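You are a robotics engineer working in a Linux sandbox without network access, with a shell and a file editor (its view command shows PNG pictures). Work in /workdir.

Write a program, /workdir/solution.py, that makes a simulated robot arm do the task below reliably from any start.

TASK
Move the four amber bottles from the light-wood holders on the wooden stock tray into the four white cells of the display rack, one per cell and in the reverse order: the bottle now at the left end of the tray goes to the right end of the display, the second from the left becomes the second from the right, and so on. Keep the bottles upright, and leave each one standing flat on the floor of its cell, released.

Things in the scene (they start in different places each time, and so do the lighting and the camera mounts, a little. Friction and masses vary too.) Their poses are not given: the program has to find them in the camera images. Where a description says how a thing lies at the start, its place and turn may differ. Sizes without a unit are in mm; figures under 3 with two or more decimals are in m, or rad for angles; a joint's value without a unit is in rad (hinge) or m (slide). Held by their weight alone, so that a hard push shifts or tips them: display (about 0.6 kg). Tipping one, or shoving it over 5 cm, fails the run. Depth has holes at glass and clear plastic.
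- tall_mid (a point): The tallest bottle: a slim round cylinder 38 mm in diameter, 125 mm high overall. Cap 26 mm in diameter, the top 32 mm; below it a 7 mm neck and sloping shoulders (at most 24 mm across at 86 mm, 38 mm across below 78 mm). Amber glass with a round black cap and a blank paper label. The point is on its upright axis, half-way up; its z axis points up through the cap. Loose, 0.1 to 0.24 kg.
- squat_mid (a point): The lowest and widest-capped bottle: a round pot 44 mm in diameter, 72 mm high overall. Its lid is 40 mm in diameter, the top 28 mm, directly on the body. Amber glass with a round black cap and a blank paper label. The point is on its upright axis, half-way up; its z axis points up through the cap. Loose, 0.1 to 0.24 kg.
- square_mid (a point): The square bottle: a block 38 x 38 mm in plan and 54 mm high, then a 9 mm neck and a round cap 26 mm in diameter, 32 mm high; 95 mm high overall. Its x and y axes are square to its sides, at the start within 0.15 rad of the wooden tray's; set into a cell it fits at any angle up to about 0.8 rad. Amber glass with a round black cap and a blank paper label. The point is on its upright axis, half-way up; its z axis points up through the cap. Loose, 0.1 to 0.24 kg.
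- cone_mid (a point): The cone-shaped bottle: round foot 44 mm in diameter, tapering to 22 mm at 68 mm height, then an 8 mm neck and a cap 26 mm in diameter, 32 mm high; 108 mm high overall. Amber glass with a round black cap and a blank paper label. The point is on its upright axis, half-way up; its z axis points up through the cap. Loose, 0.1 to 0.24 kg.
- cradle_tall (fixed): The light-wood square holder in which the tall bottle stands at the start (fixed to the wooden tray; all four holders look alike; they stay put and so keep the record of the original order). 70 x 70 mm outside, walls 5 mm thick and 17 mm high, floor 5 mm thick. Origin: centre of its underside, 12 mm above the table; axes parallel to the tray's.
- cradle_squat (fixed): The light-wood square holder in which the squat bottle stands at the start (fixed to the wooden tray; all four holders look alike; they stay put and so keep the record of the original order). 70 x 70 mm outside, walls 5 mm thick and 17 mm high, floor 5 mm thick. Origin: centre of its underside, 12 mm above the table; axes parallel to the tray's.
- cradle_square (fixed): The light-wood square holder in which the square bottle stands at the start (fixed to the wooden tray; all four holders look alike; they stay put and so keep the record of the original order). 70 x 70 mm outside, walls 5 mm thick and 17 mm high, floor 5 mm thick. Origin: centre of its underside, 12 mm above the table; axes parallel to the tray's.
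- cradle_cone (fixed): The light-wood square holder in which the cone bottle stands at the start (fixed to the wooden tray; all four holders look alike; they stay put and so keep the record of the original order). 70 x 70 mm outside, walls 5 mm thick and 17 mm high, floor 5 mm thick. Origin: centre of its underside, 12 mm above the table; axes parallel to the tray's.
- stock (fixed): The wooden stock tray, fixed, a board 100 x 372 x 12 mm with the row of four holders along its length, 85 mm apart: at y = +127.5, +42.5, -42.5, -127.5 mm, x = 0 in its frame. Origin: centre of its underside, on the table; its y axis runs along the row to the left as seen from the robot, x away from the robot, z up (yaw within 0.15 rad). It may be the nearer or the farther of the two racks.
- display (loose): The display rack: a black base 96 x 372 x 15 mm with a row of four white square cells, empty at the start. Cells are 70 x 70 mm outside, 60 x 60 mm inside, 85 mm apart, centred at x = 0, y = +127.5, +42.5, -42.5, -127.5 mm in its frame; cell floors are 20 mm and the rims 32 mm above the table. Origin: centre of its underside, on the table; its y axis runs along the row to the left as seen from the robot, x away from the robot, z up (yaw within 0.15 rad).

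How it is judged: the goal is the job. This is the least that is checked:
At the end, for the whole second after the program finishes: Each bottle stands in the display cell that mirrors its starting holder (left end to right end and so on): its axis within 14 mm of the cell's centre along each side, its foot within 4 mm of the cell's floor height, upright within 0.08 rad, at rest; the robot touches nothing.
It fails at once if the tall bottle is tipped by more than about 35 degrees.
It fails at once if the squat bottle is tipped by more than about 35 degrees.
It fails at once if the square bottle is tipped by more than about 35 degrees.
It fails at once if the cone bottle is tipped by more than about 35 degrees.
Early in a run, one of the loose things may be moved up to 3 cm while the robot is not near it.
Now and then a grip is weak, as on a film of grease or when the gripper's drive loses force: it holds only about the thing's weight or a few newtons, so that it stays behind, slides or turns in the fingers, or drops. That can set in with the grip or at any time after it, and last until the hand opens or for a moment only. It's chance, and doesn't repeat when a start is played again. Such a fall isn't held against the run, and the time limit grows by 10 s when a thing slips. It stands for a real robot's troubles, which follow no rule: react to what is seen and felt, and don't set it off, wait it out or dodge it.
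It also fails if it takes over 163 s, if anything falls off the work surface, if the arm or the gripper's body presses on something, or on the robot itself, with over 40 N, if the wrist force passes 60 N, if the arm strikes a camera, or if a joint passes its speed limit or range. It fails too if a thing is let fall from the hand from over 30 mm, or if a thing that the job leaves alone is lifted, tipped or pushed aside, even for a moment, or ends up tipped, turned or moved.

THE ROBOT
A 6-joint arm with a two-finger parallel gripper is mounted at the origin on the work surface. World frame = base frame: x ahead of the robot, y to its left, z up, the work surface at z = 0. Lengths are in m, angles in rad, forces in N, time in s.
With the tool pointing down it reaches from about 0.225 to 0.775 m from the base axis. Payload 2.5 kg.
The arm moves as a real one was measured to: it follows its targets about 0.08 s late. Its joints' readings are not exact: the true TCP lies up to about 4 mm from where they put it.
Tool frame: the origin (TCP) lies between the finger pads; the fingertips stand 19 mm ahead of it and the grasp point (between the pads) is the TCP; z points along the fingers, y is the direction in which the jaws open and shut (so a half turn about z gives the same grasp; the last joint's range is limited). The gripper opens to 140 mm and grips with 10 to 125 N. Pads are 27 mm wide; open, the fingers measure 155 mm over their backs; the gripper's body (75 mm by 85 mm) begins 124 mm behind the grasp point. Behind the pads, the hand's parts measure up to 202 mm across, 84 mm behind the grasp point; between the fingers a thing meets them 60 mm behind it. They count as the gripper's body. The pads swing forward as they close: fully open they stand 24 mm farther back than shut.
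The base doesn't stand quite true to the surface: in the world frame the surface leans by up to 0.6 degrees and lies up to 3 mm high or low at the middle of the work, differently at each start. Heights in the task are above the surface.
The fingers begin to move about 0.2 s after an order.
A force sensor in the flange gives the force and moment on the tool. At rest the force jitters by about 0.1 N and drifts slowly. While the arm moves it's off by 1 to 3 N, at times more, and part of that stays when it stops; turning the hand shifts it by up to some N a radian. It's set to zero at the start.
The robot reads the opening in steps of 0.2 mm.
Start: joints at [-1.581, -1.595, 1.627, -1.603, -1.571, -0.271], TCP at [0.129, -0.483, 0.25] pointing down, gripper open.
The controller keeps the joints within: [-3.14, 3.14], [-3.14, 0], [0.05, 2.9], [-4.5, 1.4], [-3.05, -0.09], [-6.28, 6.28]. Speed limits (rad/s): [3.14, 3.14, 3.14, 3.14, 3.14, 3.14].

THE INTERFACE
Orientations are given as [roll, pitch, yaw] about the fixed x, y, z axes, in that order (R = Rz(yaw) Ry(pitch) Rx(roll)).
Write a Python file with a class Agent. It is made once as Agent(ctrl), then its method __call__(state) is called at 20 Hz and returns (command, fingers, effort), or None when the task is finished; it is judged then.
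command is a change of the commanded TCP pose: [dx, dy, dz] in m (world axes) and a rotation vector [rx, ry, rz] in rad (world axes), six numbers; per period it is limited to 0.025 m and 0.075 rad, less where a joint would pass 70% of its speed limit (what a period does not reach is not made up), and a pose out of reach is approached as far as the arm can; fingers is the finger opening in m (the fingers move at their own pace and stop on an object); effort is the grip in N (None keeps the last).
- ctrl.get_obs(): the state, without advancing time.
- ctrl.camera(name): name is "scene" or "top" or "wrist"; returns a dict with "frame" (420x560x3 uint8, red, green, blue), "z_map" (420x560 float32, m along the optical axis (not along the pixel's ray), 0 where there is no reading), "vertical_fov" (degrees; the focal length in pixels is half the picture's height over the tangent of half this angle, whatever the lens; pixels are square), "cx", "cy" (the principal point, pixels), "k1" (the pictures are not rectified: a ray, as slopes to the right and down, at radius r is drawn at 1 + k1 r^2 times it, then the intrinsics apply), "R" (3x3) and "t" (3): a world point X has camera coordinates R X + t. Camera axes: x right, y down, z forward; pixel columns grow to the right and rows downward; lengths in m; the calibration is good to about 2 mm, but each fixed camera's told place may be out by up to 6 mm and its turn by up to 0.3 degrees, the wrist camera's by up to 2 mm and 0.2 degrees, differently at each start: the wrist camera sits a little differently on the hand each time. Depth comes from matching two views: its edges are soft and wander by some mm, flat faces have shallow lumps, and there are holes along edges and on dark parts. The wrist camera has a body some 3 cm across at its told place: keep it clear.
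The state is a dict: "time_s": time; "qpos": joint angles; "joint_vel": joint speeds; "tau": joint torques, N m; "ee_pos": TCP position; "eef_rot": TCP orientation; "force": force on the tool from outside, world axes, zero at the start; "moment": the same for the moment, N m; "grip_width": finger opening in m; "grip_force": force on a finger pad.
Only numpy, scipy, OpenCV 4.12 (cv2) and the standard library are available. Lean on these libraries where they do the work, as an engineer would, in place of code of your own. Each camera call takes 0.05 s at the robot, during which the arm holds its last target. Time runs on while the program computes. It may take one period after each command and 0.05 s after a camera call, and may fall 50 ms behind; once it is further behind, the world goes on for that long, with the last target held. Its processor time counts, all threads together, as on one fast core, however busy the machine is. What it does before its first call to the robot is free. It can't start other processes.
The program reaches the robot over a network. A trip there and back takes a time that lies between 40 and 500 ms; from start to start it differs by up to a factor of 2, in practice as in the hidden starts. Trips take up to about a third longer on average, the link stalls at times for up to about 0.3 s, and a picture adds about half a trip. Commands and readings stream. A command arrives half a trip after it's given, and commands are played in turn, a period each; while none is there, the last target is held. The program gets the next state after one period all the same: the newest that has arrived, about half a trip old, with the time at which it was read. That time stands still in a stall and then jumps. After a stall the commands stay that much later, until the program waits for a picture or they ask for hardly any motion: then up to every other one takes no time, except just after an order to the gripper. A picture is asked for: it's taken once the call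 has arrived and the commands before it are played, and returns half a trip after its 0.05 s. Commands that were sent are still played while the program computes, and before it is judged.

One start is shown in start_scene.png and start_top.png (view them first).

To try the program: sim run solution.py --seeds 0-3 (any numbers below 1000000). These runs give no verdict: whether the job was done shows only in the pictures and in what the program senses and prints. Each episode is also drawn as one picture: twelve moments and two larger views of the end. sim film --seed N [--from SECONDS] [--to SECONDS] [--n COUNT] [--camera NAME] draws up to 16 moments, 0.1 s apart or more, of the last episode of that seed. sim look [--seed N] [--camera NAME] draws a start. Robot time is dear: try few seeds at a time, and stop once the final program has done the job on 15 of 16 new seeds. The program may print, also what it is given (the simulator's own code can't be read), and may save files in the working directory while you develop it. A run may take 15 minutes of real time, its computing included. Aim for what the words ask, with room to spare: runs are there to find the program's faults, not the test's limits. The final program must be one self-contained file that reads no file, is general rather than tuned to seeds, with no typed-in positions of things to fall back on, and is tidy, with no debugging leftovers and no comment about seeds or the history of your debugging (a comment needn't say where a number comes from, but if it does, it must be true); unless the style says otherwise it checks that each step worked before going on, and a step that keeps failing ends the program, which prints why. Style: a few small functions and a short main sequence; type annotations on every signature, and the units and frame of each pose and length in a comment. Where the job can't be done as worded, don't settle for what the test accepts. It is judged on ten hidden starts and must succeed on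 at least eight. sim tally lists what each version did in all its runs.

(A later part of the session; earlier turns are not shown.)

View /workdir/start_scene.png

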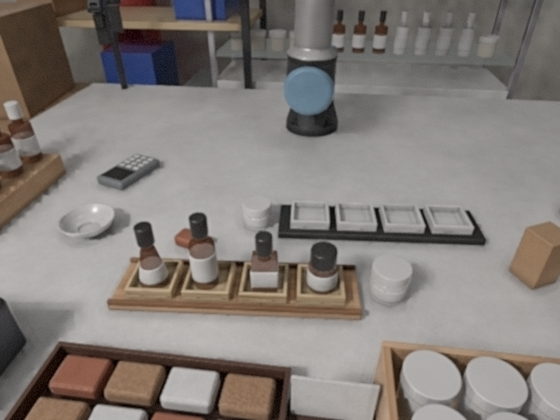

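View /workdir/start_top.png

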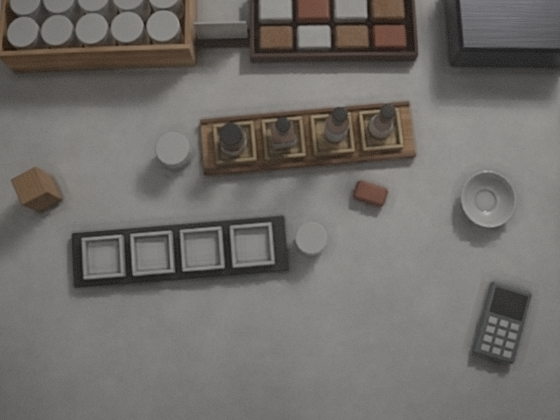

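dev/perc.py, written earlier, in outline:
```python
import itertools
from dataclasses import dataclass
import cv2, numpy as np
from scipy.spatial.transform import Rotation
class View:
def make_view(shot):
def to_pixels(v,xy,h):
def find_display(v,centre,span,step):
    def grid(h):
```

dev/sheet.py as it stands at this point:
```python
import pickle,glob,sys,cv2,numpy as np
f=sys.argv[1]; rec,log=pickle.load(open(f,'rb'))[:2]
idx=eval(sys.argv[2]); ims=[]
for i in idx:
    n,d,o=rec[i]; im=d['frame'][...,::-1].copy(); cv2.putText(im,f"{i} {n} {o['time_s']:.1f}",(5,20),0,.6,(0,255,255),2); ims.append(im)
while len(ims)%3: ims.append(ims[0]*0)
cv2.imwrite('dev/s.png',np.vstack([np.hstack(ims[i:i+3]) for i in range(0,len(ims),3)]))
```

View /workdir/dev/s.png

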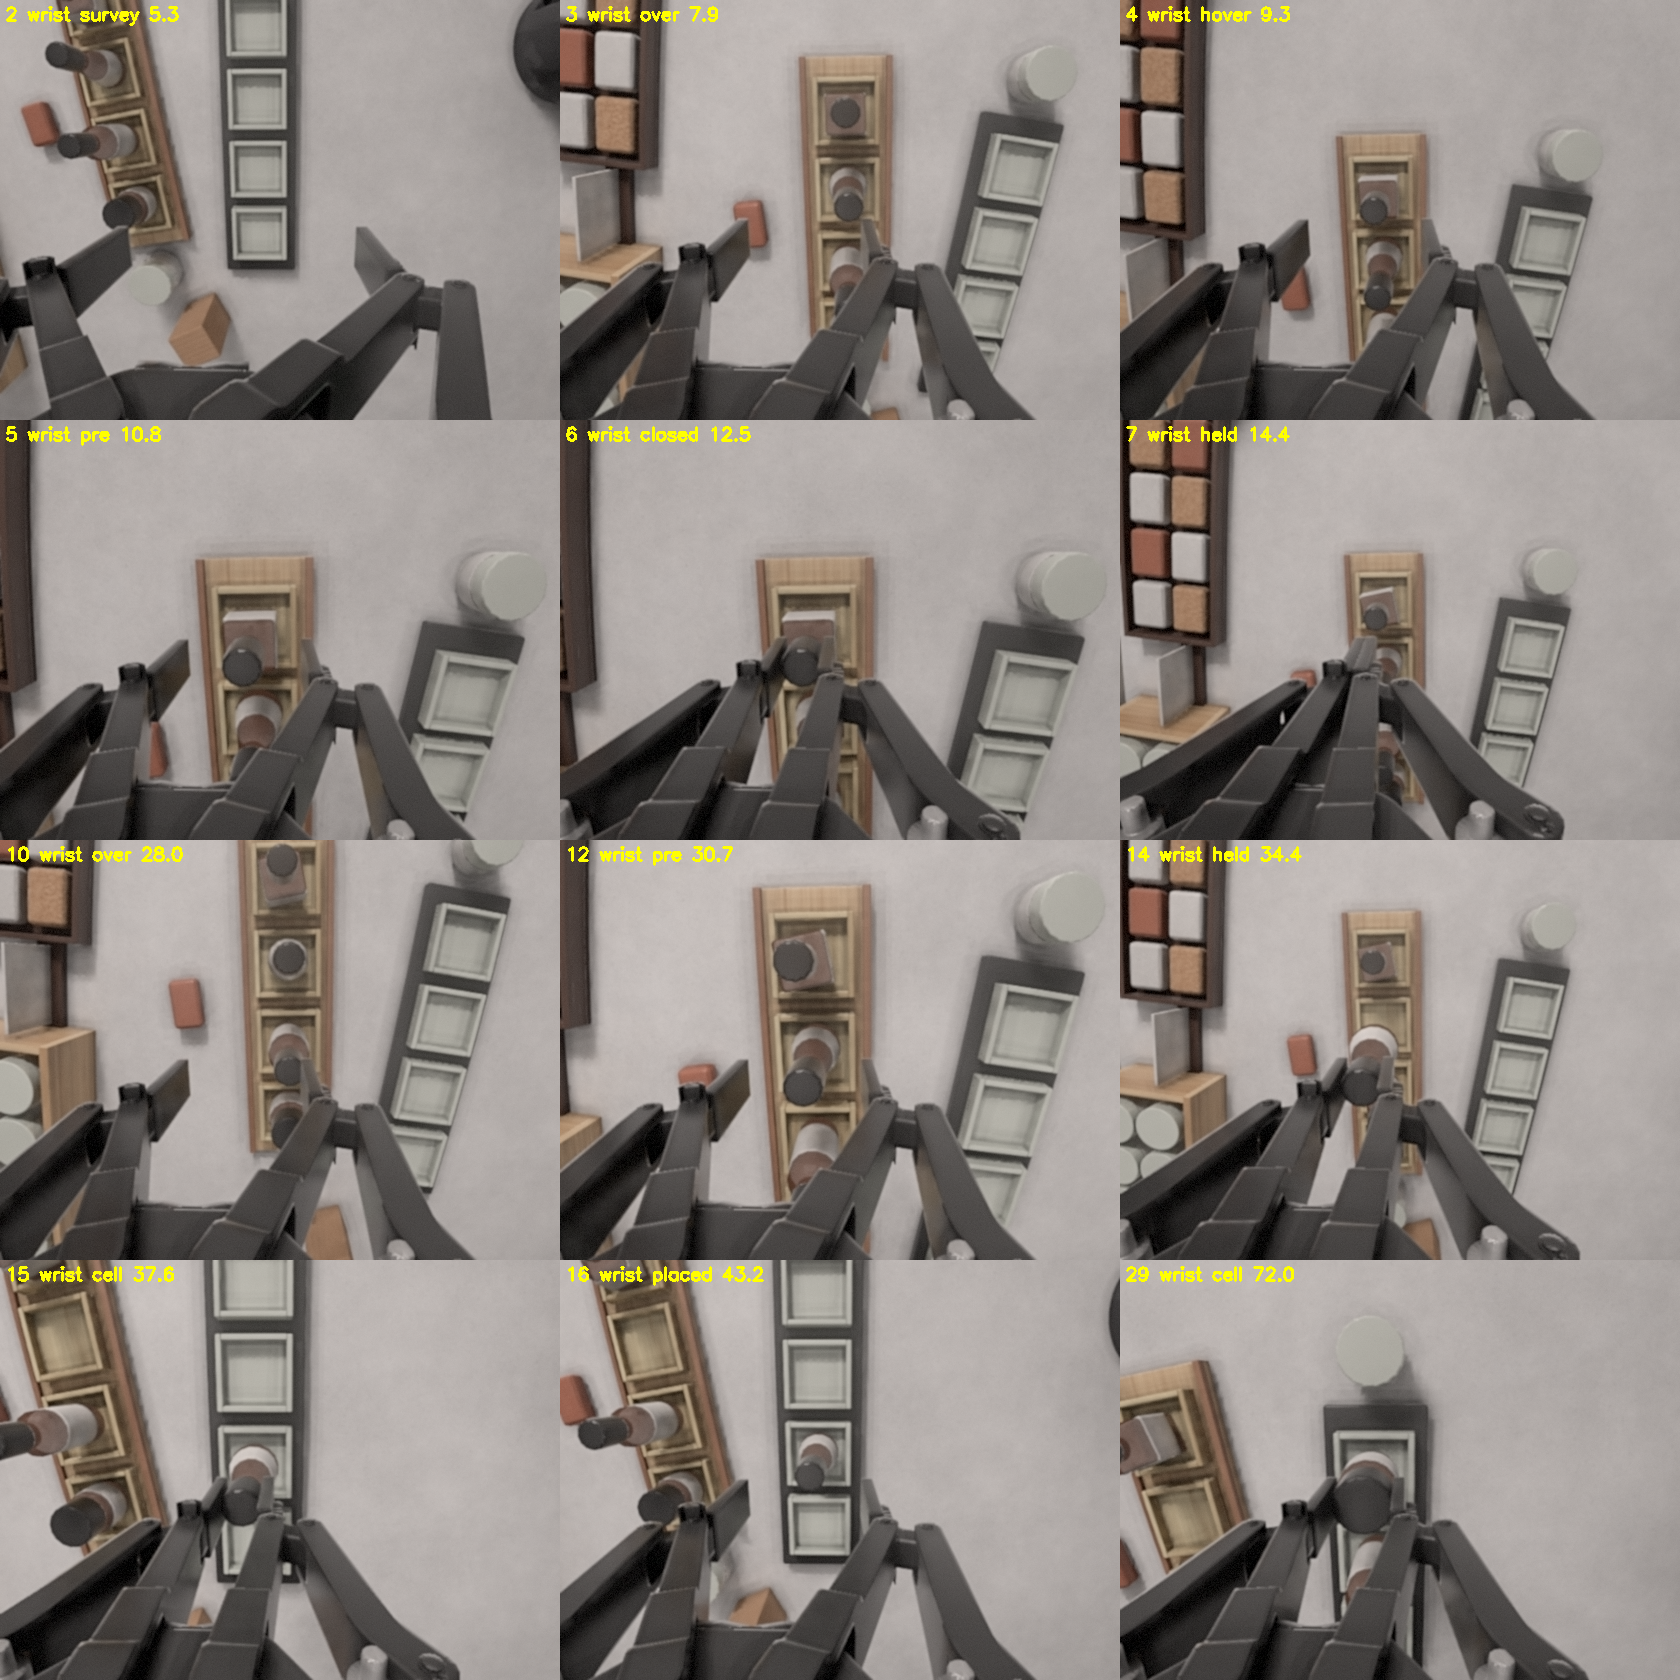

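```bash
cd /workdir; cat > dev/plot.py <<'E'
import pickle,sys,cv2,numpy as np
rec,log=pickle.load(open(sys.argv[1],'rb'))[:2]
t=np.array([l[-1]['time_s'] for l in log]); a,b=(map(float,sys.argv[2:4]) if len(sys.argv)>2 else (0,t[-1]))
S=[l[-1] for l in log]
ch=[('z',[s['ee_pos'][2] for s in S],.05,.3),('width',[s['grip_width'] for s in S],0,.08),('gripF',[s['grip_force'] for s in S],0,100),('Fz',[s['force'][2] for s in S],-5,25),('Fx',[s['force'][0] for s in S],-10,10),('Fy',[s['force'][1] for s in S],-10,10)]
ims=[]
for n,y,lo,hi in ch:
    im=np.full((170,1700,3),255,np.uint8)
    for k in range(int(a),int(b)+1,max(1,int((b-a)/30))):
        x=int((k-a)/(b-a)*1700); cv2.line(im,(x,0),(x,170),(220,220,220)); cv2.putText(im,str(k),(x,165),0,.35,0)
    y0=int(170-(0-lo)/(hi-lo)*170); cv2.line(im,(0,y0),(1700,y0),(200,200,200))
    cv2.polylines(im,[np.c_[(t-a)/(b-a)*1700,170-(np.array(y)-lo)/(hi-lo)*170].astype(np.int32)],False,(200,0,0)); cv2.putText(im,f'{n} {lo}..{hi}',(3,14),0,.5,(0,0,255)); im[-1]=0; ims.append(im)
cv2.imwrite('dev/p.png',np.vstack(ims))
E
python3 dev/plot.py dev/r_*.pkl
python3 -c "
import pickle,glob,numpy as np,cv2,sys
sys.path.insert(0,'dev'); from perc import *
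np.set_printoptions(precision=4,suppress=True,linewidth=170)
rec,log=pickle.load(open(glob.glob('dev/r_*.pkl')[0],'rb'))
for tag,c,s in log:
    if 39.4<s['time_s']<41.6 or 11<s['time_s']<12: print(tag,round(s['time_s'],3),c[2].round(4),(s['ee_pos']-c[:3])*1000,s['force'].round(1),s['grip_width'],round(s['grip_force'],1))
o=[]
for i in (3,4,5,6,14,15,26,29):
    v=make_view(rec[i][1]); ee=rec[i][2]['ee_pos']; z=np.clip((v.xyh[...,2]-(ee[2]-.04 if i>4 else .06))/.08,0,1)
    c=cv2.applyColorMap((np.nan_to_num(z)*255).astype(np.uint8),cv2.COLORMAP_TURBO); c[np.isnan(z)]=255
    sl=np.s_[70:170,235:335] if i==3 else np.s_[180:280,195:295]
    o.append(cv2.resize(np.vstack([rec[i][1]['frame'][sl][...,::-1],c[sl]]),None,fx=4,fy=4,interpolation=0))
cv2.imwrite('dev/s.png',np.vstack([np.hstack(o[:4]),np.hstack(o[4:])]))
"
```

View /workdir/dev/p.png

View /workdir/dev/s.png

```text
close 11.017 0.1 [ 0.0032 -0.001   0.0018] [-0.3 -0.   0.4] 0.07498 0.0
close 11.067 0.1 [-0.0022  0.0008 -0.0038] [-0.2 -0.1  0.4] 0.07406 0.0
close 11.117 0.1 [ 0.0032 -0.001   0.0018] [-0.2 -0.2  0.3] 0.06302 0.0
close 11.167 0.1 [-0.0022  0.0008 -0.0038] [ 0.1 -0.4  0.3] 0.0506 0.0
close 11.217 0.1 [-0.001   0.0045 -0.0038] [-0.1 -0.   0.7] 0.03818 0.0
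close 11.267 0.1 [-0.0157 -0.003  -0.0074] [-3.8 -0.8  3.1] 0.02576 4.8
close 11.317 0.1 [ 0.1031 -0.0581  0.195 ] [-0.3 -0.5  2.3] 0.02415 29.4
close 11.367 0.1 [ 0.1027 -0.0539  0.1907] [-0.3 -0.5  2.4] 0.02415 29.4
close 11.408 0.1 [ 0.1027 -0.0539  0.1907] [-0.3 -0.6  2.1] 0.02415 29.4
close 11.458 0.1 [ 0.094  -0.0552  0.1883] [-1.6 -0.6  2.9] 0.02415 29.4
close 11.517 0.1 [ 0.0611 -0.06    0.1883] [-0.7 -0.5  2.9] 0.02415 29.3
close 11.567 0.1 [ 0.0611 -0.06    0.1883] [-0.8 -0.5  2.3] 0.02415 29.3
close 11.617 0.1 [ 0.0611 -0.06    0.1883] [-0.9 -0.4  2.6] 0.02415 29.3
close 11.667 0.1 [ 0.0611 -0.06    0.1883] [-0.7 -0.6  2.5] 0.02415 29.3
close 11.717 0.1 [ 0.0366 -0.0562  0.1595] [-0.7 -0.7  2.3] 0.02461 23.3
close 11.758 0.1 [ 0.0342 -0.0554  0.1481] [-0.6 -0.4  2.3] 0.02461 22.5
close 11.817 0.1 [ 0.038  -0.0566  0.1493] [-0.7 -0.6  2.1] 0.02461 22.3
close 11.867 0.1 [ 0.0392 -0.0529  0.1493] [-0.7 -0.4  2.1] 0.02461 22.3
close 11.917 0.1 [ 0.0433 -0.0583  0.1549] [-1.  -0.4  2.2] 0.02461 22.3
close 11.967 0.1 [ 0.0433 -0.0583  0.1549] [-0.6 -0.6  2.2] 0.02461 22.3
touch 39.45 0.1195 [-0.1406  0.0003  0.7044] [-1.7 -0.  -1.7] 0.02415 32.8
touch 39.5 0.1193 [-0.1418 -0.0047  0.7029] [-1.6 -0.4 -1.8] 0.02415 32.8
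touch 39.542 0.119 [-0.1446 -0.0048  0.7439] [-1.3 -0.2 -1.5] 0.02415 32.8
touch 39.6 0.1188 [-0.1462 -0.0048  0.6968] [-1.3 -0.6 -1.6] 0.02415 32.8
touch 39.65 0.1185 [-0.1399 -0.0046  0.7071] [-0.9 -0.2 -1.7] 0.02415 32.8
touch 39.7 0.1183 [-0.1414 -0.0046  0.7026] [-1.2  0.  -1.5] 0.02415 32.8
touch 39.75 0.118 [-0.1459 -0.0048  0.6964] [-1.3 -0.3 -1.7] 0.02415 32.8
touch 39.8 0.1178 [-0.1456 -0.0048  0.7013] [-1.3  0.2 -1.6] 0.02415 32.8
touch 39.85 0.1175 [-0.1443 -0.0097  0.7014] [-1.5 -0.2 -2.1] 0.02415 32.8
touch 39.85 0.1173 [-0.1443 -0.0097  0.9514] [-1.5 -0.2 -2.1] 0.02415 32.8
touch 39.85 0.117 [-0.1443 -0.0097  1.2014] [-1.5 -0.2 -2.1] 0.02415 32.8
touch 40.0 0.1168 [-0.1568 -0.0052  0.7194] [-1.6 -0.2 -2.2] 0.02415 32.8
touch 40.05 0.1165 [-0.1557 -0.0013  0.8614] [-1.5 -0.5 -1.8] 0.02415 32.8
touch 40.1 0.1163 [-0.1329 -0.0043  0.9687] [-1.6 -0.7 -1.6] 0.02415 32.8
touch 40.15 0.116 [-0.1192  0.      1.0063] [-1.6 -0.1  1.2] 0.02415 33.0
touch 40.2 0.1158 [0.0034 0.0249 1.1775] [-2.4  0.1  4.8] 0.02415 33.4
touch 40.25 0.1158 [0.1268 0.042  1.1163] [-2.9  0.1  8.6] 0.02415 33.7
touch 40.3 0.1158 [0.2496 0.0602 1.0525] [-3.6 -0.2 11.5] 0.02415 34.0
touch 40.35 0.1158 [0.3897 0.074  1.0061] [-4.4 -0.3 15.3] 0.02415 34.4
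touch 40.392 0.1158 [0.4961 0.0827 0.9608] [-4.6  0.1 18.1] 0.02415 34.6
touch 40.45 0.1158 [0.5779 0.0867 0.9539] [-5.  0. 18.] 0.02415 34.7
touch 40.5 0.1158 [0.5935 0.0833 0.9567] [-4.6 -0.1 18.2] 0.02415 34.7
touch 40.55 0.1158 [0.6007 0.0836 0.9646] [-4.7 -0.  18. ] 0.02415 34.7
touch 40.6 0.1158 [0.5912 0.0832 0.9578] [-4.7 -0.  18. ] 0.02415 34.6
touch 40.65 0.1158 [0.5951 0.0834 0.959 ] [-5.   0.  17.9] 0.02415 34.6
open 40.7 0.1158 [0.59   0.0832 0.9583] [-4.6 -0.  17.8] 0.02415 34.6
open 40.742 0.1158 [0.5917 0.0832 0.9627] [-4.6 -0.2 18. ] 0.02415 34.6
open 40.8 0.1158 [0.5956 0.0834 0.9639] [-4.8 -0.1 17.9] 0.02415 34.6
open 40.85 0.1158 [0.5956 0.0834 0.9639] [-4.8 -0.1 17.8] 0.02415 34.6
open 40.9 0.1158 [0.5958 0.0795 0.9639] [-4.6 -0.  17.6] 0.02415 34.6
open 40.95 0.1158 [0.5956 0.0834 0.9639] [-5.  -0.5 17.9] 0.02415 34.6
open 41.0 0.1158 [0.5956 0.0834 0.9639] [-4.6  0.  17.9] 0.02415 34.6
open 41.05 0.1158 [0.3105 0.035  0.559 ] [-1.4  0.3  0.2] 0.03197 0.0
open 41.1 0.1158 [0.0321 0.0114 0.1509] [-1.6 -0.2  0.2] 0.04439 0.0
open 41.15 0.1158 [-0.0094  0.005   0.0442] [-1.4 -0.3  0.6] 0.05681 0.0
open 41.2 0.1158 [-0.0122 -0.0001  0.0152] [-1.2 -0.1  0.7] 0.06923 0.0
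open 41.25 0.1158 [-0.0038  0.0002  0.0121] [-1.2 -0.1  0.5] 0.07475 0.0
open 41.3 0.1158 [-0.01    0.      0.0016] [-1.3 -0.2  0.4] 0.07498 0.0
open 41.35 0.1158 [-0.0088  0.0001  0.0011] [-1.2 -0.   0.7] 0.07498 0.0
open 41.4 0.1158 [-0.0049  0.0002  0.0023] [-1.5 -0.3  0.3] 0.07498 0.0
open 41.45 0.1158 [-0.0088  0.0001  0.0011] [-1.3 -0.4  0.5] 0.07498 0.0
open 41.5 0.1158 [-0.0044  0.0002  0.0072] [-1.2 -0.3  0.5] 0.07498 0.0
open 41.542 0.1158 [-0.0049  0.0002  0.0023] [-1.5 -0.2  0.6] 0.07498 0.0
```

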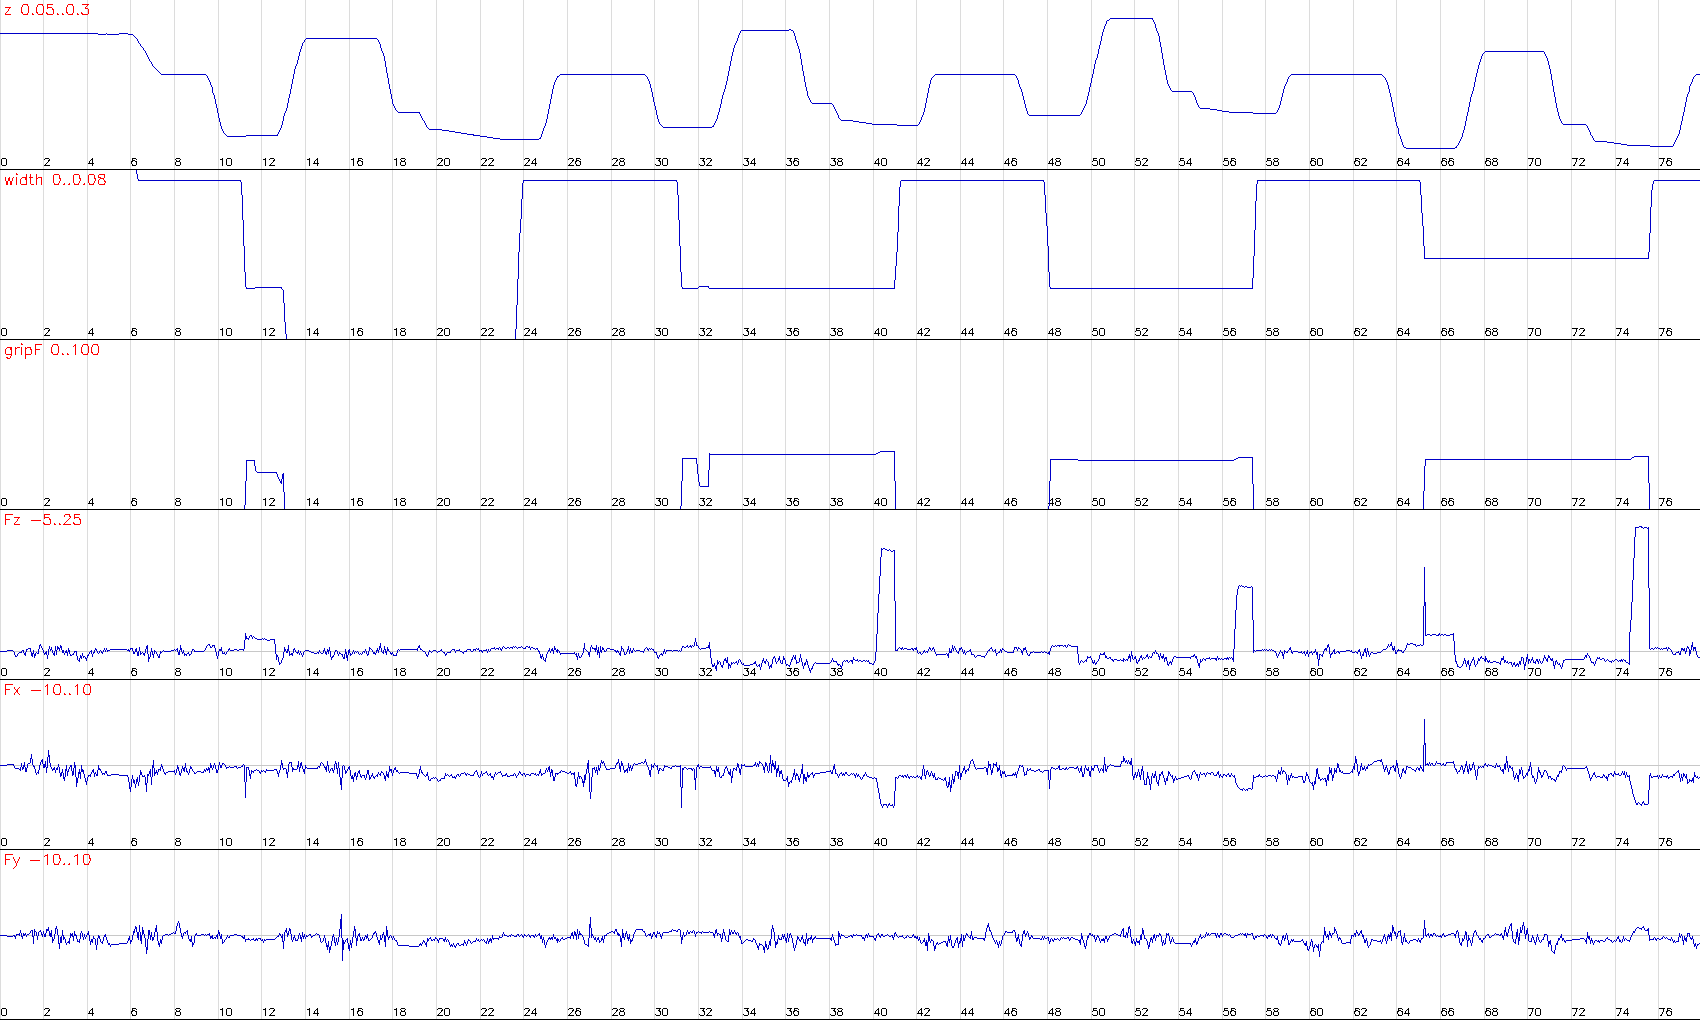

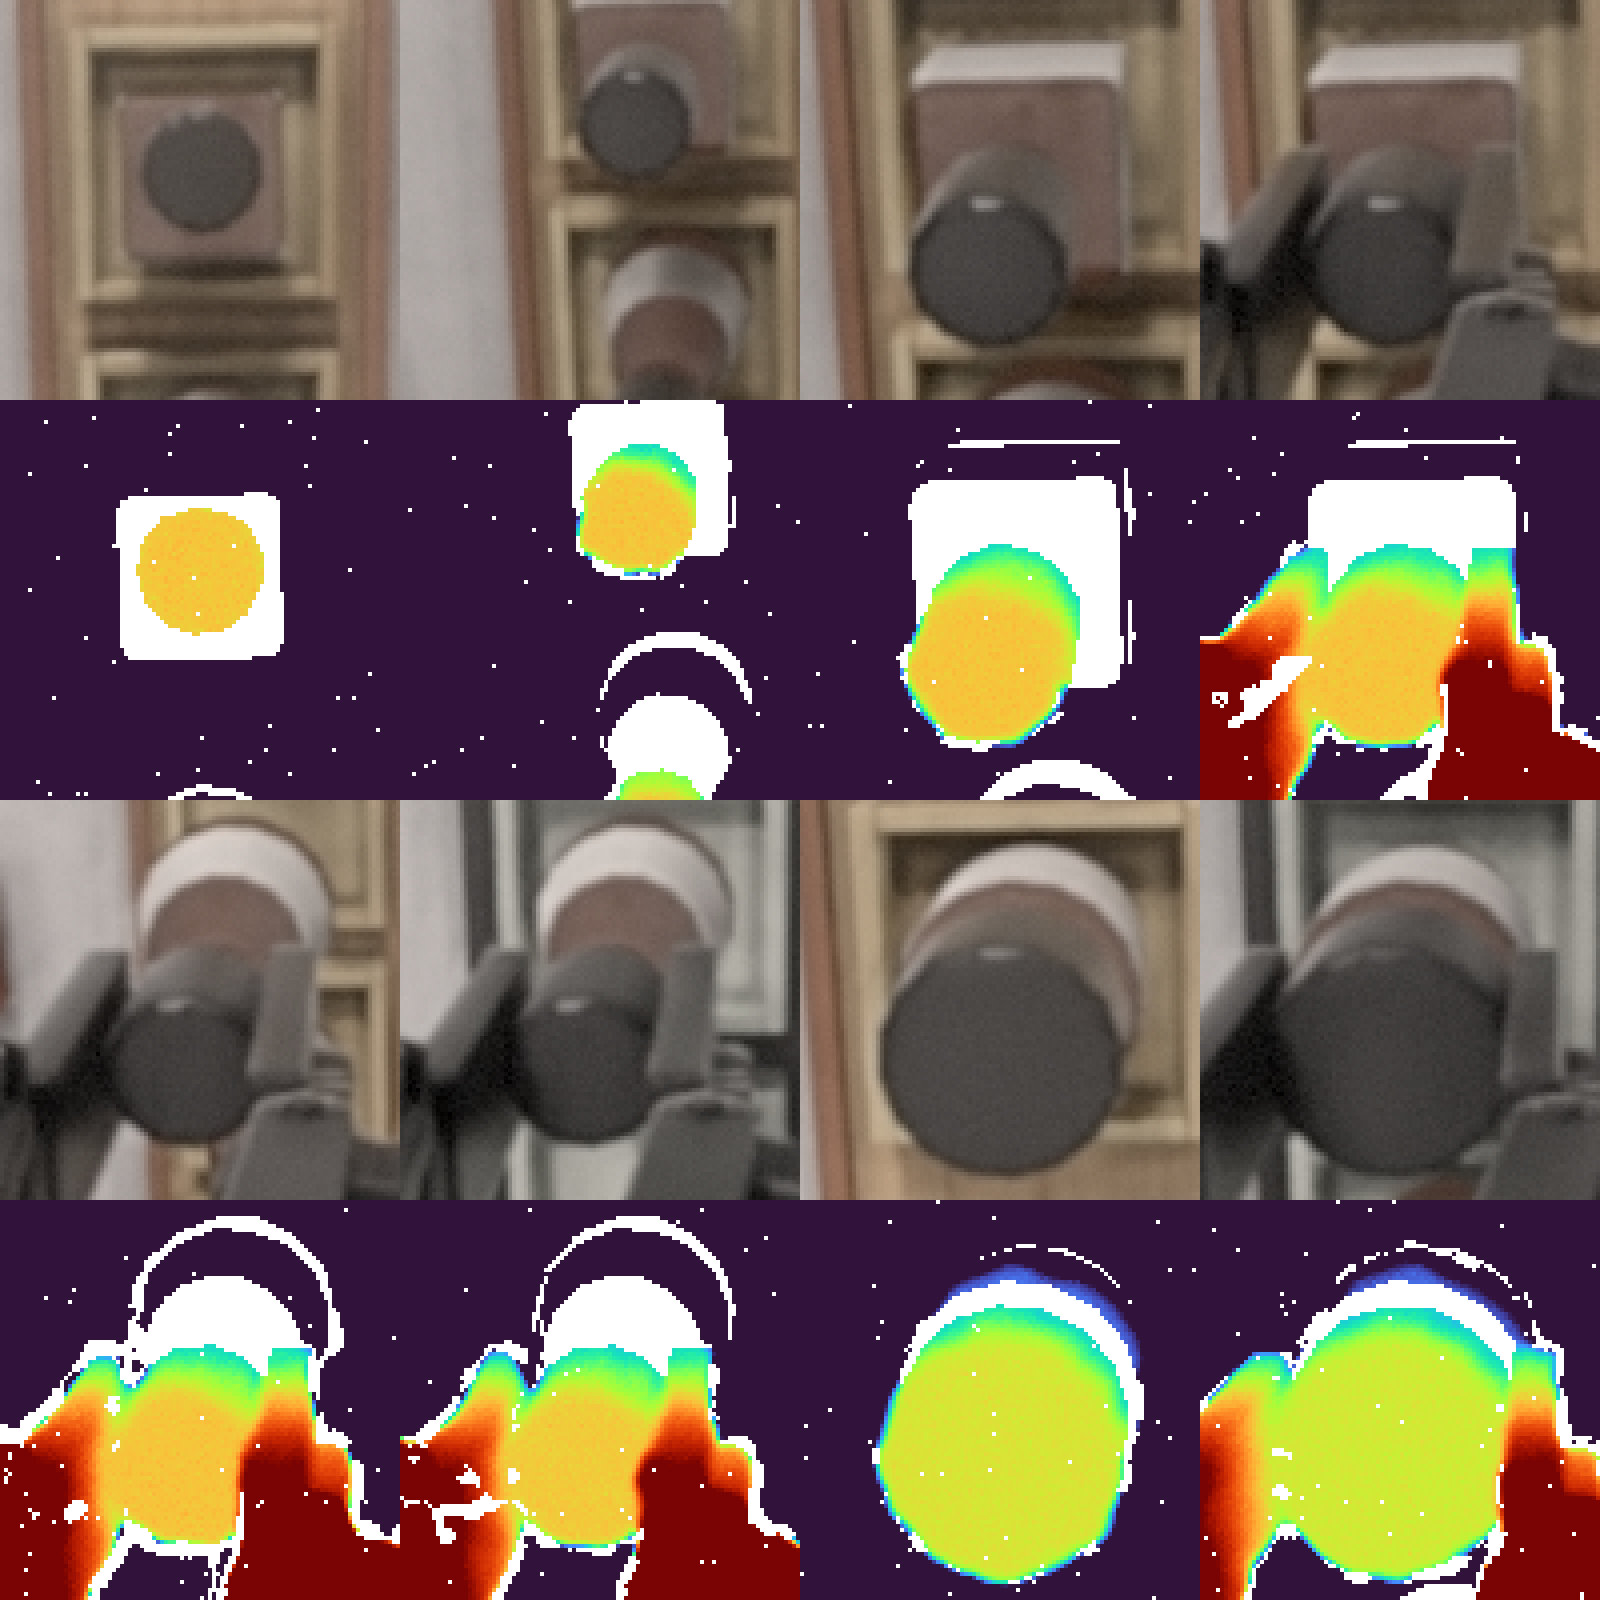

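```bash
cd /workdir; mkdir -p dev/old; mv dev/r_*.pkl dev/old/; cat > solution.py <<'E'
"""Move four bottles from the stock tray into the display rack, in reverse order.

Lengths are in m, angles in rad, forces in N, times in s. "xy" and "z" are in the world
(base) frame; a "height" is measured up from the table surface that the camera sees.
"""
from dataclasses import dataclass
from itertools import combinations
from typing import Any, Callable, Generator, Optional

import cv2
import numpy as np
from scipy.spatial import cKDTree
from scipy.spatial.transform import Rotation

Array = np.ndarray
Order = tuple[Array, float, float]  # TCP step (world, m and rad), opening (m), grip (N)
Steps = Generator[Order, None, Any]  # yields one order per control period

PERIOD = 0.05  # s
PITCH = 0.085  # m between holders, and between cells
CELL_Y = PITCH * np.array([1.5, 0.5, -0.5, -1.5])  # m, display frame, left to right
HOLDER_FLOOR, CELL_FLOOR, CELL_RIM = 0.017, 0.020, 0.032  # heights, m
CARRY = 0.050  # height of a carried bottle's foot, m: low, so that a drop is short
HOVER = 0.19  # TCP z, m, at which the fingertips clear every bottle
SURVEY = 0.24  # TCP z, m, from which the wrist camera sees a whole rack
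OPEN = 0.080  # finger opening round a cap, m
GRIP, FIRM_GRIP = 35.0, 100.0  # N
TRIES = 5


class Failure(Exception):
    """A step failed for good; the message says why."""


@dataclass(frozen=True)
class Kind:
    name: str
    height: float  # m, overall
    cap: float  # m, diameter
    bite: float  # m from the top of the cap down to the TCP


KINDS = (Kind("squat", 0.072, 0.040, 0.006), Kind("square", 0.095, 0.026, 0.016),
         Kind("cone", 0.108, 0.026, 0.018), Kind("tall", 0.125, 0.026, 0.018))


@dataclass
class Bottle:
    kind: Kind
    cell: int  # its goal, as an index into CELL_Y
    xy: Array  # m, world: its axis, as last known
    foot: float  # height of its foot, m


@dataclass
class Scene:
    bottles: list[Bottle]
    tray_yaw: float  # rad, world
    display: Array  # x, y (m) and yaw (rad), world
    clutter: Array  # n x 2, m, world: points of other things that a carried bottle could hit

    def cell_xy(self, cell: int) -> Array:
        """Centre of a cell: m, world."""
        yaw = self.display[2]
        return self.display[:2] + CELL_Y[cell] * np.array([-np.sin(yaw), np.cos(yaw)])


# ---------------------------------------------------------------- seeing

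def fit_table(points: Array) -> Array:
    """Table plane z = a x + b y + c as (a, b, c), from n x 3 points (m, world)."""
    points = points[np.abs(points[:, 2]) < 0.03]
    basis = np.c_[points[:, :2], np.ones(len(points))]
    plane = np.array([0.0, 0.0, np.percentile(points[:, 2], 30)])
    for tolerance in (0.008, 0.006, 0.004, 0.003):
        near = np.abs(basis @ plane - points[:, 2]) < tolerance
        plane = np.linalg.lstsq(basis[near], points[near, 2], rcond=None)[0]
    return plane


class View:
    """One picture, with each pixel's xy and height (m, NaN without depth) and brightness."""

    def __init__(self, shot: dict) -> None:
        depth = np.where(shot["z_map"] > 0, shot["z_map"], np.nan)
        rows, cols = depth.shape
        focal = rows / 2 / np.tan(np.radians(shot["vertical_fov"]) / 2)
        self.lens = np.array([[focal, 0, shot["cx"]], [0, focal, shot["cy"]], [0, 0, 1]])
        self.k1, self.R, self.t = shot["k1"], shot["R"], shot["t"]
        pixels = np.mgrid[:cols, :rows].T.reshape(-1, 1, 2).astype(np.float32)
        rays = cv2.undistortPoints(pixels, self.lens, np.array([self.k1, 0, 0, 0]))
        points = (np.dstack([rays.reshape(rows, cols, 2) * depth[..., None], depth]) - self.t) @ self.R
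        self.plane = fit_table(points[::4, ::4].reshape(-1, 3))
        self.xy = points[..., :2]
        self.height = points[..., 2] - self.table_z(self.xy)
        value = shot["frame"].max(axis=2).astype(np.float32)
        self.bright = value / np.median(value[np.abs(self.height) < 0.003])  # the table is 1

    def table_z(self, xy: Array) -> Array:
        """World z (m) of the table at xy (m, world)."""
        return xy @ self.plane[:2] + self.plane[2]

    def pixels(self, xy: Array, height: float) -> Array:
        """Column and row at which points xy (m, world) at this height (m) are drawn."""
        seen = np.dstack([xy, self.table_z(xy) + height]) @ self.R.T + self.t
        rays = seen[..., :2] / seen[..., 2:]
        rays *= 1 + self.k1 * np.sum(rays ** 2, axis=-1, keepdims=True)
        return (rays * self.lens[0, 0] + self.lens[:2, 2]).astype(np.float32)


def grid(half: Array, step: float) -> Array:
    """Grid of xy offsets (m) within +-half (m), indexed [x, y]."""
    nx, ny = np.round(half / step).astype(int)
    return np.moveaxis(np.mgrid[-nx:nx + 1, -ny:ny + 1], 0, -1) * step


def display_template(yaw: float, half: Array, step: float) -> Array:
    """Plan of the display at a world yaw: +1 on its black base, -1 on the lighter borders."""
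    x, y = np.moveaxis(np.abs(grid(half, step) @ Rotation.from_euler("z", yaw).as_matrix()[:2, :2]), -1, 0)
    off_cell = np.maximum(x, np.abs(np.abs(y - PITCH) - PITCH / 2)) - 0.035  # m, display frame
    off_base = np.maximum(x - 0.048, y - 0.186)
    black = np.clip(np.minimum(off_cell, -off_base) / step, -1, 1)
    return (black * (off_cell > -0.005) * (off_base < 0.004)).astype(np.float32)


def find_display(view: View, centre: Array, span: float, step: float) -> Array:
    """The display's x, y (m) and yaw, world; sought within span (m) of centre, to step (m)."""
    half = np.array([0.105, 0.205])  # m, holds the display at any yaw tried
    dark = np.clip((0.6 - view.bright) / 0.15, -1, 1)
    dark[cv2.dilate((view.height > 0.045).astype(np.uint8), np.ones((7, 7))) > 0] = 0  # in the way
    # Half-way up the cell walls, parallax widens a cell equally on both sides.
    plan = cv2.remap(dark, view.pixels(centre + grid(half + span, step), 0.0235), None, cv2.INTER_LINEAR)
    matches = []
    for yaw in np.arange(-0.3, 0.301, 10 * step):
        template = display_template(yaw, half, step)
        scores = cv2.matchTemplate(plan, template, cv2.TM_CCORR) / np.abs(template).sum()
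        _, score, _, (col, row) = cv2.minMaxLoc(scores)
        matches.append((score, *(centre + step * ([row, col] - (np.array(scores.shape) - 1) / 2)), yaw))
    score, *pose = max(matches)
    if score < 0.08:
        raise Failure("the display is not in view")
    return np.array(pose)


def find_caps(view: View) -> list[Array]:
    """Middle of the top of every black cap in view: x, y (m, world) and height (m)."""
    mask = (view.height > 0.06) & (view.height < 0.165) & (view.bright < 0.65)
    count, labels = cv2.connectedComponents(mask.astype(np.uint8))
    caps = []
    for label in np.flatnonzero(np.bincount(labels.ravel())[1:] >= 60) + 1:
        xy, height = view.xy[labels == label], view.height[labels == label]
        top = height > np.percentile(height, 85) - 0.005
        _, radius = cv2.minEnclosingCircle(1000 * xy[top].astype(np.float32))  # mm
        if 7 < radius < 25:
            caps.append(np.r_[xy[top].mean(axis=0), np.median(height[top])])
    return caps


def find_row(view: View) -> Array:
    """The four caps on the tray, left to right: rows of x, y (m, world) and height (m)."""
    def misfit(row: Array) -> float:
        gaps = -np.diff(row[:, :2], axis=0)
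        heights = np.sort(row[:, 2]) - HOLDER_FLOOR - [kind.height for kind in KINDS]
        return np.linalg.norm(gaps - [0, PITCH], axis=1).mean() + np.abs(heights).mean()

    caps = sorted(find_caps(view), key=lambda cap: -cap[1])
    row = min(map(np.array, combinations(caps, 4)), key=misfit, default=None)
    if row is None or misfit(row) > 0.04:
        raise Failure("the row of four bottles is not in view")
    return row


def held_foot(view: View, tcp: Array, kind: Kind) -> Optional[float]:
    """Height (m) of the foot of the bottle held at tcp (m, world); None if it is not there."""
    above_tcp = view.height + view.table_z(tcp[:2]) - tcp[2]
    cap = (np.linalg.norm(view.xy - tcp[:2], axis=2) < 0.008) & (np.abs(above_tcp) < 0.03)
    return float(np.median(view.height[cap])) - kind.height if cap.sum() > 30 else None


# ---------------------------------------------------------------- moving

def pointing_down(rack_yaw: float) -> Rotation:
    """Tool orientation (world) with the jaws across a rack and the camera on its right."""
    return Rotation.from_euler("xyz", [np.pi, 0, rack_yaw - np.pi / 2])


class Arm:
    """The newest state, and the TCP pose (m, world) and finger order commanded so far."""

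    def __init__(self, ctrl: Any) -> None:
        self.ctrl = ctrl
        self.state = ctrl.get_obs()
        self.opening, self.effort = 0.14, GRIP  # m, N
        self.pos = np.array(self.state["ee_pos"])
        self.rot = Rotation.from_euler("xyz", self.state["eef_rot"])

    def look(self, camera: str = "wrist") -> View:
        return View(self.ctrl.camera(camera))

    def step(self, pos: Array, rot: Rotation) -> Order:
        """The order that takes the commanded pose to pos (m, world) and rot in one period."""
        change = np.r_[pos - self.pos, (rot * self.rot.inv()).as_rotvec()]
        self.pos, self.rot = pos, rot
        return change, self.opening, self.effort

    def wait(self, done: Callable[[], bool], limit: float) -> Steps:
        """Hold still until done(), for at most limit (s); returns done()."""
        for _ in range(round(limit / PERIOD)):
            if done():
                break
            yield self.step(self.pos, self.rot)
        return done()

    def glide(self, pos: Array, rot: Rotation, speed: float,
              stop: Callable[[], bool] = lambda: False) -> Steps:
        """Send a smooth straight move to pos (m, world), peaking at speed (m/s), until stop()."""
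        start, first = self.pos, self.rot
        turn, length = (rot * first.inv()).as_rotvec(), np.linalg.norm(pos - start)
        duration = max(1.5 * length / speed, np.sqrt(6 * length), 2 * np.linalg.norm(turn))
        for u in np.linspace(0, 1, int(duration / PERIOD) + 2)[1:]:
            if stop():
                return
            share = u * u * (3 - 2 * u)
            yield self.step(start + share * (pos - start), Rotation.from_rotvec(share * turn) * first)

    def settle(self) -> Steps:
        """Wait for the arm to reach the commanded pose; returns whether it did."""
        return (yield from self.wait(lambda: np.linalg.norm(self.state["ee_pos"] - self.pos) < 0.001
                                     and np.abs(self.state["joint_vel"]).max() < 0.02, 2.0))

    def move(self, pos: Array, rot: Rotation, speed: float = 0.35) -> Steps:
        """Go straight to pos (m, world) and check that the arm got there."""
        for _ in range(2):
            yield from self.glide(pos, rot, speed)
            if (yield from self.settle()):
                return
            self.pos = np.array(self.state["ee_pos"])  # the controller dropped part of the move
            self.rot = Rotation.from_euler("xyz", self.state["eef_rot"])
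        raise Failure(f"the arm cannot reach {pos.round(3)}")

    def touch_down(self, lowest: float) -> Steps:
        """Creep down until something bears the load, or to TCP z = lowest (m, world)."""
        unloaded = self.state["force"][2]
        for _ in range(round(10 / PERIOD)):
            if self.state["force"][2] - unloaded > 4.0 or self.pos[2] <= lowest:
                break
            # Leading the last reading by at most 1.5 mm bounds the force however late it is.
            z = max(self.pos[2] - 0.0005, self.state["ee_pos"][2] - 0.0015)
            yield self.step(np.r_[self.pos[:2], z], self.rot)
        yield self.step(np.r_[self.pos[:2], self.state["ee_pos"][2]], self.rot)

    def release(self) -> Steps:
        """Open the fingers and rise clear of the bottles."""
        self.opening, self.effort = OPEN, GRIP
        if not (yield from self.wait(lambda: self.state["grip_width"] > OPEN - 0.005, 3.0)):
            raise Failure("the fingers do not open")
        yield from self.glide(np.r_[self.pos[:2], max(HOVER, self.pos[2])], self.rot, 0.25)


def plan_carry(start: Array, goal: Array, bottles: Array, clutter: Array) -> tuple[Array, float]:
    """A via point (m, world) between start and goal, and the foot height (m) to carry at."""
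    vias = (start + goal) / 2 + grid(np.abs(goal - start) / 2 + 0.08, 0.01).reshape(-1, 2)
    share = np.linspace(0, 1, 20)[:, None, None]
    paths = np.concatenate([start + share * (vias - start), vias + share * (goal - vias)])
    room = np.minimum(cKDTree(bottles).query(paths)[0] - 0.075,
                      cKDTree(clutter).query(paths, distance_upper_bound=0.06)[0] - 0.05)  # m to spare
    shortfall = np.maximum(min(0.0, room[0, 0], room[-1, 0]) - room.min(axis=0), 0)
    length = np.linalg.norm(vias - start, axis=1) + np.linalg.norm(goal - vias, axis=1)
    best = np.argmin(length + 30 * shortfall)
    return vias[best], CARRY if shortfall[best] < 0.005 else 0.165


# ---------------------------------------------------------------- the job

def look_down_on(arm: Arm, xy: Array, z: float, yaw: float) -> Steps:
    """Take a wrist picture from straight above xy (m, world), with the TCP at z (m, world)."""
    rot = pointing_down(yaw)
    camera = rot.apply([0.072, 0.024, 0.0])  # m: the camera's offset from the tool axis
    yield from arm.move(np.r_[xy - camera[:2], z], rot)
    return arm.look()


def survey(arm: Arm) -> Steps:
    """Find both racks from the top camera, then measure each with the wrist camera."""
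    top = arm.look("top")
    row = find_row(top)
    display = find_display(top, np.nanmedian(top.xy, axis=(0, 1)), 0.33, 0.002)
    clutter = top.xy[top.height > CARRY - 0.012]
    clutter = clutter[cKDTree(row[:, :2]).query(clutter)[0] > 0.045]
    view = yield from look_down_on(arm, display[:2] - [0, 0.06], SURVEY, display[2])
    display = find_display(view, display[:2], 0.055, 0.001)
    yaw = -np.arctan(np.polyfit(row[:, 1], row[:, 0], 1)[0])
    row = find_row((yield from look_down_on(arm, row[2, :2], SURVEY, yaw)))
    ranks = np.argsort(np.argsort(row[:, 2]))
    bottles = [Bottle(KINDS[ranks[i]], 3 - i, row[i, :2], HOLDER_FLOOR) for i in range(4)]
    return Scene(bottles, yaw, display, clutter)


def locate(arm: Arm, scene: Scene, bottle: Bottle) -> Steps:
    """Measure the bottle from above where it was last known to be; returns the view."""
    others = cKDTree([other.xy for other in scene.bottles if other is not bottle])
    for _ in range(3):
        view = yield from look_down_on(arm, bottle.xy, HOVER, scene.tray_yaw)
        caps = [cap for cap in find_caps(view) if others.query(cap[:2])[0] > 0.03
                and np.linalg.norm(cap[:2] - bottle.xy) < 0.12]
        if caps:
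            cap = min(caps, key=lambda cap: np.linalg.norm(cap[:2] - bottle.xy))
            from_above = np.linalg.norm(cap[:2] - bottle.xy) < 0.025
            bottle.xy, bottle.foot = cap[:2], cap[2] - bottle.kind.height
            if from_above:
                return view
    raise Failure(f"the {bottle.kind.name} bottle is not standing where it was left")


def is_seated(scene: Scene, bottle: Bottle, view: View) -> bool:
    """Whether the cap is over the middle of its cell, and as high as with the foot on the floor."""
    if np.linalg.norm(bottle.xy - scene.cell_xy(bottle.cell)) > 0.04:
        return False
    scene.display = find_display(view, scene.display[:2], 0.036, 0.001)
    off = np.linalg.norm(bottle.xy - scene.cell_xy(bottle.cell))
    print(f"{bottle.kind.name}: {1000 * off:.1f} mm off centre, foot {1000 * (bottle.foot - CELL_FLOOR):+.1f} mm")
    return off < 0.009 and abs(bottle.foot - CELL_FLOOR) < 0.003


def grasp(arm: Arm, bottle: Bottle, table_z: float) -> Steps:
    """Close on the cap, given the table's world z (m); returns whether it is between the pads."""
    kind = bottle.kind
    arm.opening = OPEN
    yield from arm.glide(np.r_[bottle.xy, HOVER], arm.rot, 0.3)
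    yield from arm.move(np.r_[bottle.xy, table_z + bottle.foot + kind.height - kind.bite], arm.rot, 0.2)
    arm.opening = 0.0
    yield from arm.wait(lambda: arm.state["grip_force"] > 0.7 * GRIP or arm.state["grip_width"] < 0.01, 1.5)
    return abs(arm.state["grip_width"] - kind.cap) < 0.004


def carry(arm: Arm, scene: Scene, bottle: Bottle, route: tuple[Array, float]) -> Steps:
    """Lift the bottle and bring it over its cell; returns whether it is still in the hand."""
    def lost() -> bool:
        if arm.state["grip_force"] < 0.75 * GRIP:
            arm.effort = FIRM_GRIP
        if arm.state["grip_width"] < bottle.kind.cap - 0.005:
            return True
        bottle.xy = np.array(arm.state["ee_pos"][:2])
        return False

    via, foot = route
    low = arm.pos[2] + CARRY - bottle.foot
    z = low + foot - CARRY
    rot, goal = pointing_down(scene.display[2]), scene.cell_xy(bottle.cell)
    yield from arm.glide(np.r_[arm.pos[:2], z], arm.rot, 0.12, lost)
    for pos in (np.r_[via, z], np.r_[goal, z], np.r_[goal, low]):
        yield from arm.glide(pos, rot, 0.2, lost)
    yield from arm.settle()
    return not lost()


def set_down(arm: Arm, scene: Scene, bottle: Bottle) -> Steps:
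    """Centre the held bottle on its cell and lower it until it stands on the floor."""
    for _ in range(3):
        view = arm.look()
        foot = held_foot(view, arm.pos, bottle.kind)
        if foot is None:
            return
        scene.display = find_display(view, scene.display[:2], 0.036, 0.001)
        bottle.xy = scene.cell_xy(bottle.cell)
        hang = arm.pos[2] - foot  # TCP z, m, at which the foot would be on the table
        print("  foot", round(foot, 4), "shift", (bottle.xy - arm.pos[:2]).round(4))
        yield from arm.glide(np.r_[bottle.xy, max(arm.pos[2], hang + CELL_RIM + 0.008)], arm.rot, 0.1)
        yield from arm.move(np.r_[bottle.xy, hang + CELL_RIM + 0.003], arm.rot, 0.1)
        yield from arm.touch_down(hang + CELL_FLOOR - 0.003)
        foot = held_foot(arm.look(), arm.pos, bottle.kind)
        print("  down", foot, arm.pos[2] - hang)
        if foot is None or foot < CELL_FLOOR + 0.004:
            return
        yield from arm.move(np.r_[bottle.xy, hang + CARRY], arm.rot, 0.1)
    raise Failure(f"the {bottle.kind.name} bottle does not go down into its cell")


def shelve(arm: Arm, scene: Scene, bottle: Bottle) -> Steps:
    """Look, move the bottle, and look again, until it is seen standing in its cell."""
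    for attempt in range(TRIES + 1):
        view = yield from locate(arm, scene, bottle)
        if is_seated(scene, bottle, view):
            return
        if attempt == TRIES:
            raise Failure(f"the {bottle.kind.name} bottle is not in its cell after {TRIES} tries")
        others = np.array([other.xy for other in scene.bottles if other is not bottle])
        route = plan_carry(bottle.xy, scene.cell_xy(bottle.cell), others, scene.clutter)
        print(" ", arm.state["time_s"], bottle.xy.round(3), round(bottle.foot, 4), route, scene.cell_xy(bottle.cell).round(3))
        if (yield from grasp(arm, bottle, view.table_z(bottle.xy))) and (yield from carry(arm, scene, bottle, route)):
            yield from set_down(arm, scene, bottle)
        else:
            print(f"{bottle.kind.name}: not held; looking for it again")
        yield from arm.release()


def run(arm: Arm) -> Steps:
    """The main sequence."""
    scene = yield from survey(arm)
    for bottle in reversed(scene.bottles):
        yield from shelve(arm, scene, bottle)
    print("done: all four bottles were seen standing in their cells")


class Agent:
    def __init__(self, ctrl: Any) -> None:
        self.arm = Arm(ctrl)
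        self.steps = run(self.arm)

    def __call__(self, state: dict) -> Optional[Order]:
        self.arm.state = state
        try:
            return next(self.steps, None)
        except Failure as failure:
            print(f"stopped: {failure}")
            return None
E
cat > dev/mk.sh <<'E'
#!/bin/bash
cat /workdir/solution.py - > /workdir/dev/rec.py <<'P'

import pickle as _p, time as _t
class _Ctrl:
    def __init__(s,c,rec): s.c=c; s.rec=rec
    def get_obs(s): return s.c.get_obs()
    def camera(s,n):
        d=s.c.camera(n); s.rec.append((n,d,s.c.get_obs())); return d
_A=Agent
class Agent:
    def __init__(s,ctrl):
        s.rec=[]; s.log=[]; s.a=_A(_Ctrl(ctrl,s.rec)); s.name=f'/workdir/dev/r_{_t.time():.0f}_{np.random.default_rng().integers(1000)}'; print(s.name); s.f=open(s.name+'.stream','wb'); s.n=0
    def __call__(s,st):
        r=s.a(st); _p.dump((s.rec[s.n:],(s.a.arm.effort,s.a.arm.opening,s.a.arm.pos.copy(),st)),s.f); s.f.flush(); s.n=len(s.rec)
        return r
P
E
chmod +x dev/mk.sh
cat > dev/ld.py <<'E'
import pickle
def load(p):
    rec,log=[],[]
    with open(p,'rb') as f:
        try:
            while True:
                a,b=pickle.load(f); rec+=a; log.append(b)
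        except (EOFError,pickle.UnpicklingError): pass
    return rec,log
E
sed -i "s/pickle.load(open(f,'rb'))\[:2\]/__import__('ld').load(f)/" dev/sheet.py; sed -i "s/pickle.load(open(sys.argv\[1\],'rb'))\[:2\]/__import__('ld').load(sys.argv[1])/" dev/plot.py
python3 - <<'E'
import pickle,glob,time,numpy as np
from solution import *
rec,log=pickle.load(open(glob.glob('dev/old/r_*.pkl')[0],'rb'))
for n,d,o in rec:
    if 'scene' in n: continue
    v=View(d)
    if 'top' in n: t=time.time(); print(find_row(v),find_display(v,np.nanmedian(v.xy,axis=(0,1)),.33,.002),np.nanmedian(v.xy,axis=(0,1)),time.time()-t); cl=v.xy[v.height>.038]; r=find_row(v); cl=cl[cKDTree(r[:,:2]).query(cl)[0]>.045]; t=time.time(); print(plan_carry(r[3,:2],np.array([.405,.23]),r[:3,:2],cl),time.time()-t)
    if n.split()[-1] in('held','cell','closed'): print(n,[held_foot(v,o['ee_pos'],KINDS[0])])
    if n.split()[-1] in('cell','placed'): t=time.time(); print(find_display(v,np.array([.41,.1]),.036,.001),time.time()-t)
E
```

```text
[[ 0.5644146   0.20177634  0.08774609]
 [ 0.57240285  0.11579403  0.13649918]
 [ 0.58413567  0.03065269  0.12147777]
 [ 0.59141882 -0.04023837  0.10853739]] [ 0.40308972  0.11904655 -0.02      ] [ 0.54908972 -0.00695345] 0.27007627487182617
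(array([ 0.53820941, -0.04511919]), 0.05) 0.06206202507019043
wrist closed [0.040080787198639]
wrist held [None]
wrist cell [None]
[ 0.405  0.106 -0.03 ] 0.5325605869293213
[ 0.405  0.106 -0.03 ] 0.5479705333709717
wrist closed [0.052969121799361515]
wrist held [0.1957503543135095]
wrist cell [0.08679108616077581]
[ 0.404  0.107 -0.03 ] 0.37480640411376953
[ 0.405  0.107 -0.03 ] 0.34090113639831543
wrist closed [0.06997712994273854]
wrist held [0.2126093775956352]
wrist cell [0.10373491114690066]
[ 0.404  0.107 -0.03 ] 0.3592839241027832
[ 0.404  0.108 -0.03 ] 0.353656530380249
wrist closed [0.01684480929909203]
wrist held [0.15950448844060944]
wrist cell [0.050694153468395314]
[ 0.403  0.107 -0.03 ] 0.3541128635406494
[ 0.404  0.108 -0.04 ] 0.34990620613098145
```

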